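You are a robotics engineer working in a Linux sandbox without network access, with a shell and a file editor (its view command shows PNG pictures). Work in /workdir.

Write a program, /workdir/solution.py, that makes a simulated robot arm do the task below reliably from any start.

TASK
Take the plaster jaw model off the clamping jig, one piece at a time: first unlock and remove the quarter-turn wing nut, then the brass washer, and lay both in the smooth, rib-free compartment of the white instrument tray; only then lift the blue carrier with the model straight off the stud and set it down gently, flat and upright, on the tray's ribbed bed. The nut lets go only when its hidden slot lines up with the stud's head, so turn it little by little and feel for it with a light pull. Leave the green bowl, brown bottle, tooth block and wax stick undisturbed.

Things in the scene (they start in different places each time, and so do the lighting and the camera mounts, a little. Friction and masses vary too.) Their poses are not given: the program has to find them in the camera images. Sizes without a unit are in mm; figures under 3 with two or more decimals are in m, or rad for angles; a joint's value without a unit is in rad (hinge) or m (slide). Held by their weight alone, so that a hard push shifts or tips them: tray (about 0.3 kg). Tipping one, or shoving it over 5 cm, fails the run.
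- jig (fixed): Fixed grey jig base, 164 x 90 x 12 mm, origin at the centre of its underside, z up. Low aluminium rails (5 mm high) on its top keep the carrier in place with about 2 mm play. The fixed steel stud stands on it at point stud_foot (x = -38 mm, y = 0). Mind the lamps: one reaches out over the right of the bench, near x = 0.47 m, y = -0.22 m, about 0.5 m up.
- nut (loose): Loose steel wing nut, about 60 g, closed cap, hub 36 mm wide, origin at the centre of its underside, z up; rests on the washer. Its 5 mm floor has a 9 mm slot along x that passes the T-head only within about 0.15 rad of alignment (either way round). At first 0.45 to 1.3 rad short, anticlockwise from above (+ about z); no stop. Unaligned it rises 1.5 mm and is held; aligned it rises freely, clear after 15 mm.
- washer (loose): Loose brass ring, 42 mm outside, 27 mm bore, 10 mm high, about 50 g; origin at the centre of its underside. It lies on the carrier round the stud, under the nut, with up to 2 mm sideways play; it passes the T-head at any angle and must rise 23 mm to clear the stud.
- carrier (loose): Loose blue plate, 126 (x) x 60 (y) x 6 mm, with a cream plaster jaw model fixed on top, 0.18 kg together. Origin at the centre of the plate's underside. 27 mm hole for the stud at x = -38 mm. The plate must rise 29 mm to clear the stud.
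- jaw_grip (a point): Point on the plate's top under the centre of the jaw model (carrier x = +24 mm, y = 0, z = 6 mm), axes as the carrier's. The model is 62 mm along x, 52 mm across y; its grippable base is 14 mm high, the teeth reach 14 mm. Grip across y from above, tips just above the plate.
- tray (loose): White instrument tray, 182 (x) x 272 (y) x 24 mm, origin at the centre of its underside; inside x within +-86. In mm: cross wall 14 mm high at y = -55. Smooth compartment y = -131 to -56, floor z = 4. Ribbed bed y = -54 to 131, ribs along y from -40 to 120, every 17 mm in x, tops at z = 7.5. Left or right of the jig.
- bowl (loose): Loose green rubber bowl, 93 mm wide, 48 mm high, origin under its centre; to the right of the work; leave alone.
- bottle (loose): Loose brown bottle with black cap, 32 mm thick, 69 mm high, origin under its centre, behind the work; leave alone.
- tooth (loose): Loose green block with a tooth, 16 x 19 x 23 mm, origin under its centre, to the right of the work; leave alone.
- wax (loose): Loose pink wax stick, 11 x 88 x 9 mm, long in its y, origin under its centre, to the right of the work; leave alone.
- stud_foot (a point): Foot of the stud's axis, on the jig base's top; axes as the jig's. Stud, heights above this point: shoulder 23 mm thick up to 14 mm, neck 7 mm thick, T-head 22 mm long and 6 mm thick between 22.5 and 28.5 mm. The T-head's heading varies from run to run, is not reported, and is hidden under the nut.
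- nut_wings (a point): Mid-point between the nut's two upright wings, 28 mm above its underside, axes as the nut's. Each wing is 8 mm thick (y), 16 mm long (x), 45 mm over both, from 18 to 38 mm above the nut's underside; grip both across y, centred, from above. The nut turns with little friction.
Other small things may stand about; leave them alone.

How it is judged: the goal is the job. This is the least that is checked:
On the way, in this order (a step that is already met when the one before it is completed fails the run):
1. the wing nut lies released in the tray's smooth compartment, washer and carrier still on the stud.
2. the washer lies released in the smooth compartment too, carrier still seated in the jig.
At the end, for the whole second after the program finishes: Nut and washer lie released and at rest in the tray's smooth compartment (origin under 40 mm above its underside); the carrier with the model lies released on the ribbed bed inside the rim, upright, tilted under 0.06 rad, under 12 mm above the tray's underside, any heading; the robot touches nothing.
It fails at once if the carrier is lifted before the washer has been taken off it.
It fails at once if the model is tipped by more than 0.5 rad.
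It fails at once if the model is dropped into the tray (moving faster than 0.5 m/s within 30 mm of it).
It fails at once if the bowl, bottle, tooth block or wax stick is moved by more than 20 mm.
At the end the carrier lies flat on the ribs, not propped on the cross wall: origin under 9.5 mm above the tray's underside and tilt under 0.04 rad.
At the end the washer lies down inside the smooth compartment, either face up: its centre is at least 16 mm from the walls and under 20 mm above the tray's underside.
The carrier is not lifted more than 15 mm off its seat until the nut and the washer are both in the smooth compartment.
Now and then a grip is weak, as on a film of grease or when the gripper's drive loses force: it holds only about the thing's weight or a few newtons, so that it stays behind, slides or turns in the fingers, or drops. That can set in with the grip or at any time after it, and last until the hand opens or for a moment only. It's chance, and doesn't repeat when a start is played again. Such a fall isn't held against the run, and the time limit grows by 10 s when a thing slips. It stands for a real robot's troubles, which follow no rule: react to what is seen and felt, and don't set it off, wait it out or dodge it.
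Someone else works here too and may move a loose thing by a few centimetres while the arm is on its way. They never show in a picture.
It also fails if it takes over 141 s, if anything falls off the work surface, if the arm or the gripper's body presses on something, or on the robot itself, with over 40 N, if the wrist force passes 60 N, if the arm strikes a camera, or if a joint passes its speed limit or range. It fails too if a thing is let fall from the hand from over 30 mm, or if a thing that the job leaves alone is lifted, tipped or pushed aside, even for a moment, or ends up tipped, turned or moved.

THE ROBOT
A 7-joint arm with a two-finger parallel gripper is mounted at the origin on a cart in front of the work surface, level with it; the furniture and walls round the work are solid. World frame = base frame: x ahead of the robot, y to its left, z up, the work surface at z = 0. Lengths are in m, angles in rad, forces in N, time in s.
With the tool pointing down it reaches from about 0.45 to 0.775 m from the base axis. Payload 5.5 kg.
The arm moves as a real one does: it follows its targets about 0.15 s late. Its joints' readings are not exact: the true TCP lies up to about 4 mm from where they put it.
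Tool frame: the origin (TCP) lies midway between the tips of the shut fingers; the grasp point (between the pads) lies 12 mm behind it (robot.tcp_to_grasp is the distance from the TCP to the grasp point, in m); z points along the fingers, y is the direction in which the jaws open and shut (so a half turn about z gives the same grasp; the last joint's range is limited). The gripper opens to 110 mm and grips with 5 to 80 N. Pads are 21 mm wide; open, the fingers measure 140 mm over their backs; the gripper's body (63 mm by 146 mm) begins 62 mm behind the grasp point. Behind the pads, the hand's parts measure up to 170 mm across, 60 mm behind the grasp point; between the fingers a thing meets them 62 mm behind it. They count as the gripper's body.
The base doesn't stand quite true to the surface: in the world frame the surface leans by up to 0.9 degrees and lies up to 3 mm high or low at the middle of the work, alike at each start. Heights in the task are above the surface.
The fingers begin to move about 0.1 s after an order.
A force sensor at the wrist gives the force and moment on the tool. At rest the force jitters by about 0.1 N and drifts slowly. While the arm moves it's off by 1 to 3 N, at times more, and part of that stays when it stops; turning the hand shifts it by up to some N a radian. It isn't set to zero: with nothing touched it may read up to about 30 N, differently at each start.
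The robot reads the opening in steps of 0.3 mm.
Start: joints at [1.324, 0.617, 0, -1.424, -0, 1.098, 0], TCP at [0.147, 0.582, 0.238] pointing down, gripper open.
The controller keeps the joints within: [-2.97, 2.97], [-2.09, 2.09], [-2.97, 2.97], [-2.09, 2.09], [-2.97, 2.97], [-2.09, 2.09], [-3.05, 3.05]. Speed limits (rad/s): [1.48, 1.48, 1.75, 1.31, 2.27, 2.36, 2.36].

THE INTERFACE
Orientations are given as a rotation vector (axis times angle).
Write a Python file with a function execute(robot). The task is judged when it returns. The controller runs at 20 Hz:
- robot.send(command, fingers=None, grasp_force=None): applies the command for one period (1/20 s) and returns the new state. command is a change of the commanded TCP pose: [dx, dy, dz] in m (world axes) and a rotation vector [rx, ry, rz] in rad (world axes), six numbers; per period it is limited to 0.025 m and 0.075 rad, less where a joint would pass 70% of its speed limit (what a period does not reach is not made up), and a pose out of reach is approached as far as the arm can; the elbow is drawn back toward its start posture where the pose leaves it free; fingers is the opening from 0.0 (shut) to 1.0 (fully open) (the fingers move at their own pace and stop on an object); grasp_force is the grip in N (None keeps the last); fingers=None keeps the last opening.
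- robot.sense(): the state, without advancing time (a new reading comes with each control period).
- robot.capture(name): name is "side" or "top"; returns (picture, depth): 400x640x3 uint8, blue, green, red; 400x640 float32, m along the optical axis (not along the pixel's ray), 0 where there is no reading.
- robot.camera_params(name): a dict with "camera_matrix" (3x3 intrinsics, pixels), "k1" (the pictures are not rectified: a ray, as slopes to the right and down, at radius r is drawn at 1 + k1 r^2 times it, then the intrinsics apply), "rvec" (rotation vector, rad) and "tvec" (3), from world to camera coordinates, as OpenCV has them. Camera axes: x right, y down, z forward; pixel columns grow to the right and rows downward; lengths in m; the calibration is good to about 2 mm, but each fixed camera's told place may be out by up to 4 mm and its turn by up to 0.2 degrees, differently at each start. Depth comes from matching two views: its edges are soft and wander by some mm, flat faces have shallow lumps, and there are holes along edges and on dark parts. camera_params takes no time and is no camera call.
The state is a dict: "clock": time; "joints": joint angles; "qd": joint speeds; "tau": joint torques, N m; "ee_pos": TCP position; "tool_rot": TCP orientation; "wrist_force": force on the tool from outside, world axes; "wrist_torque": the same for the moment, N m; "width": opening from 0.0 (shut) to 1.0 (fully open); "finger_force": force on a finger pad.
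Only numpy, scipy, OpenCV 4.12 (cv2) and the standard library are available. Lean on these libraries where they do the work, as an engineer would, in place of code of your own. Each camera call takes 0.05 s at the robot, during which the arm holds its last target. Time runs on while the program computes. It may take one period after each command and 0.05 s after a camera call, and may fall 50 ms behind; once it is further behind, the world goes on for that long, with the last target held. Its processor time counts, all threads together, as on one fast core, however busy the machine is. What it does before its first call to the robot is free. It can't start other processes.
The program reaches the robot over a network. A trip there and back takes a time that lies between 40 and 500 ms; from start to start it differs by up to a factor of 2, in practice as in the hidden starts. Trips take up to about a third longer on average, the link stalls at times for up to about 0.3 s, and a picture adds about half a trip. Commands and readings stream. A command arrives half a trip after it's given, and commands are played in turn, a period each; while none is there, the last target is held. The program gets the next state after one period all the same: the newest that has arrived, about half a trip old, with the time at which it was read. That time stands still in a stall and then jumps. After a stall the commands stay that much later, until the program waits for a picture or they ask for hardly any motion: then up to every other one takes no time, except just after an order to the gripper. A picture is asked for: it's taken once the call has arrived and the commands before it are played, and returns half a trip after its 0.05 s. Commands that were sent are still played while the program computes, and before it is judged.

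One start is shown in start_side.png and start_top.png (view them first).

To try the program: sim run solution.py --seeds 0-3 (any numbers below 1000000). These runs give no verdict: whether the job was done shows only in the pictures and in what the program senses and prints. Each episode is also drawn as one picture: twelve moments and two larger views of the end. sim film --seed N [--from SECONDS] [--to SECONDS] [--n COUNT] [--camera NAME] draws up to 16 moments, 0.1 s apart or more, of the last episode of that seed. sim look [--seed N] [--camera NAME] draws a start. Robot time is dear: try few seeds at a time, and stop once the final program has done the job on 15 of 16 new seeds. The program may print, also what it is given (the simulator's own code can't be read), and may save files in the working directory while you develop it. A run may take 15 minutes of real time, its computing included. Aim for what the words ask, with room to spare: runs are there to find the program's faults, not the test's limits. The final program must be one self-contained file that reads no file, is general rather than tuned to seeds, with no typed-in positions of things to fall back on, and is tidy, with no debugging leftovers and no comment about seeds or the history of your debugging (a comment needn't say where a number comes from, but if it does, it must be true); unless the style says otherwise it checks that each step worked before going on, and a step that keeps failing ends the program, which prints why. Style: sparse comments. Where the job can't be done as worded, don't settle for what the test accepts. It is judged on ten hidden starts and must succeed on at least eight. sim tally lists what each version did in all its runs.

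View /workdir/start_side.png

View /workdir/start_top.png

```bash
cd /workdir; ls -la; sim --help; sim run --help; sim look --help; sim film --help; nproc; python3 -V
```

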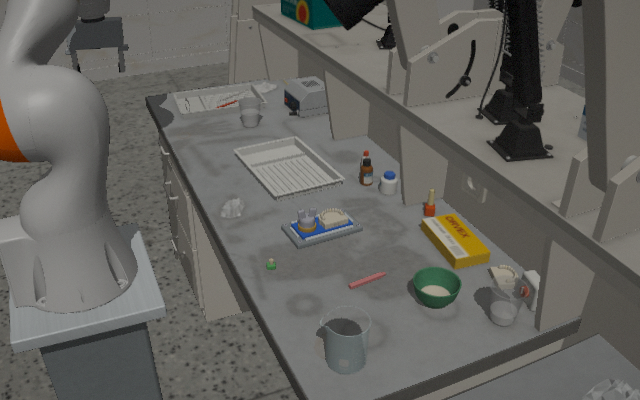

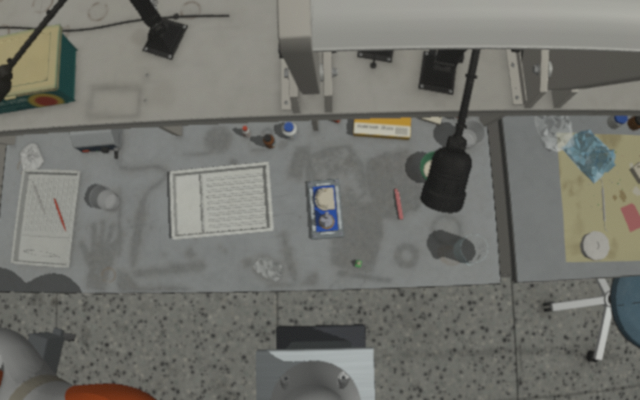

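```text
total 684
drwxr-xr-x  3 agent agent   4096 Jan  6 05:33 .
drwxr-xr-x 23 root  root    4096 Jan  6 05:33 ..
drwxr-xr-x  2 agent agent   4096 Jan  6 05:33 pics
-rw-r--r--  1 agent agent 384580 Jan  1  1970 start_side.png
-rw-r--r--  1 agent agent 300497 Jan  1  1970 start_top.png
usage: sim [-h] {run,look,film,tally} ...

positional arguments:
  {run,look,film,tally}

options:
  -h, --help            show this help message and exit
usage: sim run [-h] [--seeds SEEDS] [--film] program

positional arguments:
  program

options:
  -h, --help     show this help message and exit
  --seeds SEEDS
  --film
usage: sim look [-h] [--seed SEED] [--camera CAMERA]

options:
  -h, --help       show this help message and exit
  --seed SEED
  --camera CAMERA
usage: sim film [-h] [--seed SEED] [--from START] [--to STOP] [--n N]
                [--camera CAMERA]

options:
  -h, --help       show this help message and exit
  --seed SEED
  --from START
  --to STOP
  --n N
  --camera CAMERA
4
Python 3.13.15
```

```bash
cd /workdir; mkdir -p data; cat > grab.py <<'E'
import numpy as np, pickle, time, os
def execute(robot):
    d={'state':robot.sense()}
    for n in ('top','side'):
        d[n]=[robot.capture(n) for _ in range(3)]
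        d[n+'_p']=robot.camera_params(n)
    print(robot.sense(), d['top_p'], d['side_p'], robot.tcp_to_grasp, [a for a in dir(robot) if a[0]!='_'])
    pickle.dump(d,open('data/g_%d.pkl'%(time.time()*1000),'wb'))
E
sim run grab.py --seeds 0-7; ls -la data pics
```

```text
seed 0: ran (4.85 s)
  peaks (forces smoothed over 0.04 s; joint_speed as a share of its limit): {'wrist_N': 0.04, 'joint_speed': 0.0}
  printed:
    {'clock': 3.3583, 'joints': array([ 1.32398515e+00,  6.17300199e-01, -5.99734849e-06, -1.42438930e+00,
           -1.02687436e-05,  1.09829574e+00, -1.40063989e-05]), 'qd': array([-0.00141456,  0.00024621, -0.00250962, -0.00102838, -0.00273582,
           -0.00056584, -0.00020833]), 'tau': array([ 1.22663816e-01, -5.97760839e+01, -3.45247920e-01,  2.48724986e+01,
           -6.12270924e-01, -3.67961517e-02, -5.25880268e-03]), 'ee_pos': array([0.14660142, 0.58184751, 0.23751394]), 'tool_rot': array([-1.93033752e+00,  2.47697106e+00,  1.53576613e-03]), 'wrist_force': array([  6.64476767,  12.94368218, -21.66660182]), 'wrist_torque': array([ 0.55301339, -0.04952959,  0.13916819]), 'finger_force': 0.0, 'width': 0.9999004524886879} {'camera_matrix': array([[504.15899122,   0.        , 321.92293362],
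           [  0.        , 504.15899122, 199.44233471],
           [  0.        ,   0.        ,   1.        ]]), 'k1': -0.15786167571848786, 'rvec': array([ 2.13533064, -2.12332037,  0.22026616]), 'tvec': array([-0.02716709,  0.56026333,  1.27402402])} {'camera_matrix': array([[601.50981044,   0.        , 321.52390513],
           [  0.        , 601.50981044, 199.83494626],
           [  0.        ,   0.        ,   1.        ]]), 'k1': -0.19249510098269498, 'rvec': array([ 2.09686022, -0.51609363,  0.26128428]), 'tvec': array([-0.5037377 ,  0.17398827,  1.18162064])} 0.0125 ['IKError', 'camera_params', 'capture', 'send', 'sense', 'tcp_to_grasp']
seed 1: ran (4.23 s)
  peaks (forces smoothed over 0.04 s; joint_speed as a share of its limit): {'wrist_N': 0.04, 'joint_speed': 0.0}
  printed:
    {'clock': 2.8083, 'joints': array([ 1.32398754e+00,  6.17298933e-01,  1.75992695e-06, -1.42440120e+00,
           -1.51516208e-06,  1.09829576e+00, -1.33021610e-07]), 'qd': array([ 0.00159341,  0.00285529,  0.00177627,  0.00196381,  0.00088053,
           -0.00083701, -0.0018877 ]), 'tau': array([ 1.22294139e-01, -5.97733710e+01, -3.40608639e-01,  2.48774643e+01,
           -6.10571772e-01, -4.02575560e-02, -5.45403105e-03]), 'ee_pos': array([0.14659235, 0.58184424, 0.23751046]), 'tool_rot': array([-1.93033603e+00,  2.47699246e+00,  1.54073168e-03]), 'wrist_force': array([  1.98447487, -12.1093469 ,  -5.51293051]), 'wrist_torque': array([ 0.01735545, -0.05801325,  0.13253316]), 'finger_force': 0.0, 'width': 0.9999004524886879} {'camera_matrix': array([[504.15899122,   0.        , 321.92293362],
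           [  0.        , 504.15899122, 199.44233471],
           [  0.        ,   0.        ,   1.        ]]), 'k1': -0.15786167571848786, 'rvec': array([ 2.12586821, -2.16341963,  0.20003106]), 'tvec': array([-0.03455395,  0.53118493,  1.28397901])} {'camera_matrix': array([[601.50981044,   0.        , 321.52390513],
           [  0.        , 601.50981044, 199.83494626],
           [  0.        ,   0.        ,   1.        ]]), 'k1': -0.19249510098269498, 'rvec': array([ 2.13453943, -0.501723  ,  0.25674693]), 'tvec': array([-0.51124284,  0.15207951,  1.19277144])} 0.0125 ['IKError', 'camera_params', 'capture', 'send', 'sense', 'tcp_to_grasp']
seed 2: ran (5.93 s)
  peaks (forces smoothed over 0.04 s; joint_speed as a share of its limit): {'wrist_N': 0.04, 'joint_speed': 0.0}
  printed:
    {'clock': 4.4, 'joints': array([ 1.32399559e+00,  6.17299029e-01,  1.78834627e-06, -1.42440110e+00,
            9.56547442e-07,  1.09830162e+00, -1.34924825e-05]), 'qd': array([ 0.0023982 , -0.00093855,  0.00097067, -0.00048711, -0.00463842,
            0.00010375,  0.00016841]), 'tau': array([ 1.15647968e-01, -5.97779922e+01, -3.45651056e-01,  2.48769875e+01,
           -6.12438694e-01, -4.18909724e-02, -1.22452966e-03]), 'ee_pos': array([0.14658665, 0.581844  , 0.23751043]), 'tool_rot': array([-1.93036485e+00,  2.47697758e+00,  1.53782413e-03]), 'wrist_force': array([ -0.4721728 ,  -4.70914444, -18.49013417]), 'wrist_torque': array([-0.05827472, -0.26900552,  0.06870322]), 'finger_force': 0.0, 'width': 0.9999004524886879} {'camera_matrix': array([[504.15899122,   0.        , 321.92293362],
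           [  0.        , 504.15899122, 199.44233471],
           [  0.        ,   0.        ,   1.        ]]), 'k1': -0.15786167571848786, 'rvec': array([ 2.09918512, -2.1588839 ,  0.20660874]), 'tvec': array([-0.02140754,  0.54522319,  1.30315481])} {'camera_matrix': array([[601.50981044,   0.        , 321.52390513],
           [  0.        , 601.50981044, 199.83494626],
           [  0.        ,   0.        ,   1.        ]]), 'k1': -0.19249510098269498, 'rvec': array([ 2.0952728 , -0.49571461,  0.25515393]), 'tvec': array([-0.5103779 ,  0.19495996,  1.18914943])} 0.0125 ['IKError', 'camera_params', 'capture', 'send', 'sense', 'tcp_to_grasp']
seed 3: ran (4.53 s)
  peaks (forces smoothed over 0.04 s; joint_speed as a share of its limit): {'wrist_N': 0.04, 'joint_speed': 0.0}
  printed:
    {'clock': 3.0417, 'joints': array([ 1.32400713e+00,  6.17306150e-01,  2.64110279e-06, -1.42440397e+00,
           -1.50991720e-06,  1.09829791e+00, -5.46063127e-06]), 'qd': array([-0.00241718,  0.00264691, -0.00276714,  0.00207942,  0.00127577,
            0.00161183, -0.00382776]), 'tau': array([ 1.13578483e-01, -5.97784793e+01, -3.42670674e-01,  2.48715232e+01,
           -6.13731155e-01, -2.94893907e-02, -2.47932644e-03]), 'ee_pos': array([0.1465798 , 0.58184453, 0.23750514]), 'tool_rot': array([-1.93037385e+00,  2.47697554e+00,  1.52967627e-03]), 'wrist_force': array([ 6.0183977 , -0.13034386,  0.36726065]), 'wrist_torque': array([-0.00376203, -0.07991549,  0.04726321]), 'finger_force': 0.0, 'width': 0.9999004524886879} {'camera_matrix': array([[504.15899122,   0.        , 321.92293362],
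           [  0.        , 504.15899122, 199.44233471],
           [  0.        ,   0.        ,   1.        ]]), 'k1': -0.15786167571848786, 'rvec': array([ 2.1232516 , -2.14817111,  0.19451523]), 'tvec': array([-0.02883949,  0.5438791 ,  1.30225163])} {'camera_matrix': array([[601.50981044,   0.        , 321.52390513],
           [  0.        , 601.50981044, 199.83494626],
           [  0.        ,   0.        ,   1.        ]]), 'k1': -0.19249510098269498, 'rvec': array([ 2.11959168, -0.46379707,  0.29001909]), 'tvec': array([-0.51415493,  0.14826464,  1.19370666])} 0.0125 ['IKError', 'camera_params', 'capture', 'send', 'sense', 'tcp_to_grasp']
seed 4: ran (5.07 s)
  peaks (forces smoothed over 0.04 s; joint_speed as a share of its limit): {'wrist_N': 0.04, 'joint_speed': 0.0}
  printed:
    {'clock': 3.5583, 'joints': array([ 1.32399763e+00,  6.17296744e-01,  2.35201062e-06, -1.42440043e+00,
            1.21720721e-05,  1.09829642e+00, -8.26965924e-06]), 'qd': array([ 0.00103396, -0.00239398, -0.00082803,  0.00098997,  0.0011349 ,
            0.00195703, -0.00094411]), 'tau': array([ 1.19895522e-01, -5.97686103e+01, -3.41872860e-01,  2.48824479e+01,
           -6.11592207e-01, -3.22391193e-02,  4.75510780e-03]), 'ee_pos': array([0.14658292, 0.58184707, 0.23751205]), 'tool_rot': array([-1.93035510e+00,  2.47698505e+00,  1.55848451e-03]), 'wrist_force': array([-15.00821823,  -1.1514778 ,  -4.57580847]), 'wrist_torque': array([-0.08287695,  0.43657569,  0.16419552]), 'finger_force': 0.0, 'width': 0.9999004524886879} {'camera_matrix': array([[504.15899122,   0.        , 321.92293362],
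           [  0.        , 504.15899122, 199.44233471],
           [  0.        ,   0.        ,   1.        ]]), 'k1': -0.15786167571848786, 'rvec': array([ 2.09846412, -2.16115209,  0.2270013 ]), 'tvec': array([-0.03014144,  0.56659318,  1.26664381])} {'camera_matrix': array([[601.50981044,   0.        , 321.52390513],
           [  0.        , 601.50981044, 199.83494626],
           [  0.        ,   0.        ,   1.        ]]), 'k1': -0.19249510098269498, 'rvec': array([ 2.11842377, -0.48385808,  0.29169518]), 'tvec': array([-0.52438497,  0.16642438,  1.18321098])} 0.0125 ['IKError', 'camera_params', 'capture', 'send', 'sense', 'tcp_to_grasp']
seed 5: ran (4.33 s)
  peaks (forces smoothed over 0.04 s; joint_speed as a share of its limit): {'wrist_N': 0.04, 'joint_speed': 0.0}
  printed:
    {'clock': 2.8833, 'joints': array([ 1.32399229e+00,  6.17295259e-01, -2.74224215e-06, -1.42440493e+00,
            9.91676280e-06,  1.09830656e+00, -3.79419976e-06]), 'qd': array([-0.00062621, -0.00123005, -0.00127301, -0.00197722,  0.00113323,
            0.00355102, -0.00097658]), 'tau': array([ 1.19261951e-01, -5.97740142e+01, -3.43167269e-01,  2.48745694e+01,
           -6.16654060e-01, -2.90448744e-02,  3.16441933e-03]), 'ee_pos': array([0.14658818, 0.58184081, 0.23751133]), 'tool_rot': array([-1.93034359e+00,  2.47700333e+00,  1.53964339e-03]), 'wrist_force': array([  2.89511013, -15.27854932,  -2.99963651]), 'wrist_torque': array([-0.97801131, -0.0662541 , -0.612506  ]), 'finger_force': 0.0, 'width': 0.9999004524886879} {'camera_matrix': array([[504.15899122,   0.        , 321.92293362],
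           [  0.        , 504.15899122, 199.44233471],
           [  0.        ,   0.        ,   1.        ]]), 'k1': -0.15786167571848786, 'rvec': array([ 2.10767953, -2.14329458,  0.22740924]), 'tvec': array([-0.03028288,  0.55251537,  1.29801572])} {'camera_matrix': array([[601.50981044,   0.        , 321.52390513],
           [  0.        , 601.50981044, 199.83494626],
           [  0.        ,   0.        ,   1.        ]]), 'k1': -0.19249510098269498, 'rvec': array([ 2.10557402, -0.47486592,  0.23937638]), 'tvec': array([-0.49785537,  0.17315665,  1.19499536])} 0.0125 ['IKError', 'camera_params', 'capture', 'send', 'sense', 'tcp_to_grasp']
seed 6: ran (4.04 s)
  peaks (forces smoothed over 0.04 s; joint_speed as a share of its limit): {'wrist_N': 0.04, 'joint_speed': 0.0}
  printed:
    {'clock': 2.5917, 'joints': array([ 1.32399626e+00,  6.17302749e-01,  7.55491267e-06, -1.42438176e+00,
           -1.63412158e-06,  1.09829182e+00,  1.70700417e-05]), 'qd': array([ 0.00111263, -0.00297381,  0.00057717, -0.00102924,  0.00142865,
           -0.00106313,  0.00018292]), 'tau': array([ 1.11123728e-01, -5.97708478e+01, -3.42372327e-01,  2.48677880e+01,
           -6.12881529e-01, -3.92811024e-02, -1.50014075e-03]), 'ee_pos': array([0.14658653, 0.5818557 , 0.23751511]), 'tool_rot': array([-1.93032318e+00,  2.47698545e+00,  1.56365820e-03]), 'wrist_force': array([-6.72541856, 17.15558075,  1.82243178]), 'wrist_torque': array([ 0.56084024,  0.24582471, -0.18106529]), 'finger_force': 0.0, 'width': 0.9999004524886879} {'camera_matrix': array([[504.15899122,   0.        , 321.92293362],
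           [  0.        , 504.15899122, 199.44233471],
           [  0.        ,   0.        ,   1.        ]]), 'k1': -0.15786167571848786, 'rvec': array([ 2.15731872, -2.10625063,  0.20388661]), 'tvec': array([-0.05841795,  0.53807186,  1.30513117])} {'camera_matrix': array([[601.50981044,   0.        , 321.52390513],
           [  0.        , 601.50981044, 199.83494626],
           [  0.        ,   0.        ,   1.        ]]), 'k1': -0.19249510098269498, 'rvec': array([ 2.11357697, -0.47712645,  0.26942256]), 'tvec': array([-0.50457691,  0.16597959,  1.20345287])} 0.0125 ['IKError', 'camera_params', 'capture', 'send', 'sense', 'tcp_to_grasp']
seed 7: ran (5.13 s)
  peaks (forces smoothed over 0.04 s; joint_speed as a share of its limit): {'wrist_N': 0.04, 'joint_speed': 0.0}
  printed:
    {'clock': 3.6417, 'joints': array([ 1.32400049e+00,  6.17308051e-01, -5.94472042e-06, -1.42440661e+00,
           -4.75402528e-06,  1.09829848e+00, -2.86877851e-06]), 'qd': array([-0.00063936,  0.00038358, -0.00192556, -0.00282027,  0.00111002,
            0.00194586, -0.00169165]), 'tau': array([ 1.20183430e-01, -5.97740651e+01, -3.42444894e-01,  2.48739728e+01,
           -6.15128770e-01, -3.40908900e-02,  4.32969896e-03]), 'ee_pos': array([0.14658872, 0.58184061, 0.23750305]), 'tool_rot': array([-1.93035509e+00,  2.47698914e+00,  1.51499794e-03]), 'wrist_force': array([  3.45172092, -11.82189893,   1.36667805]), 'wrist_torque': array([-0.28971152, -0.08997708, -0.01749933]), 'finger_force': 0.0, 'width': 0.9999004524886879} {'camera_matrix': array([[504.15899122,   0.        , 321.92293362],
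           [  0.        , 504.15899122, 199.44233471],
           [  0.        ,   0.        ,   1.        ]]), 'k1': -0.15786167571848786, 'rvec': array([ 2.13599952, -2.16394502,  0.22856576]), 'tvec': array([-0.05223761,  0.54027834,  1.27577817])} {'camera_matrix': array([[601.50981044,   0.        , 321.52390513],
           [  0.        , 601.50981044, 199.83494626],
           [  0.        ,   0.        ,   1.        ]]), 'k1': -0.19249510098269498, 'rvec': array([ 2.09741849, -0.45397285,  0.28266703]), 'tvec': array([-0.51071412,  0.15146563,  1.19516826])} 0.0125 ['IKError', 'camera_params', 'capture', 'send', 'sense', 'tcp_to_grasp']
8 run
data:
total 84040
drwxr-xr-x 2 agent agent     4096 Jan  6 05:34 .
drwxr-xr-x 4 agent agent     4096 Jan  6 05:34 ..
-rw-r--r-- 1 agent agent 10753912 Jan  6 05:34 g_1799213651100.pkl
-rw-r--r-- 1 agent agent 10753912 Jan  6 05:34 g_1799213651440.pkl
-rw-r--r-- 1 agent agent 10753912 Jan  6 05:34 g_1799213651508.pkl
-rw-r--r-- 1 agent agent 10753912 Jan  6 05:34 g_1799213652651.pkl
-rw-r--r-- 1 agent agent 10753912 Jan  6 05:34 g_1799213662095.pkl
-rw-r--r-- 1 agent agent 10753912 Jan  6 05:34 g_1799213662449.pkl
-rw-r--r-- 1 agent agent 10753912 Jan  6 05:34 g_1799213662678.pkl
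-rw-r--r-- 1 agent agent 10753912 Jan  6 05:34 g_1799213664053.pkl

pics:
total 8
drwxr-xr-x 2 agent agent 4096 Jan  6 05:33 .
drwxr-xr-x 4 agent agent 4096 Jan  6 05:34 ..
```

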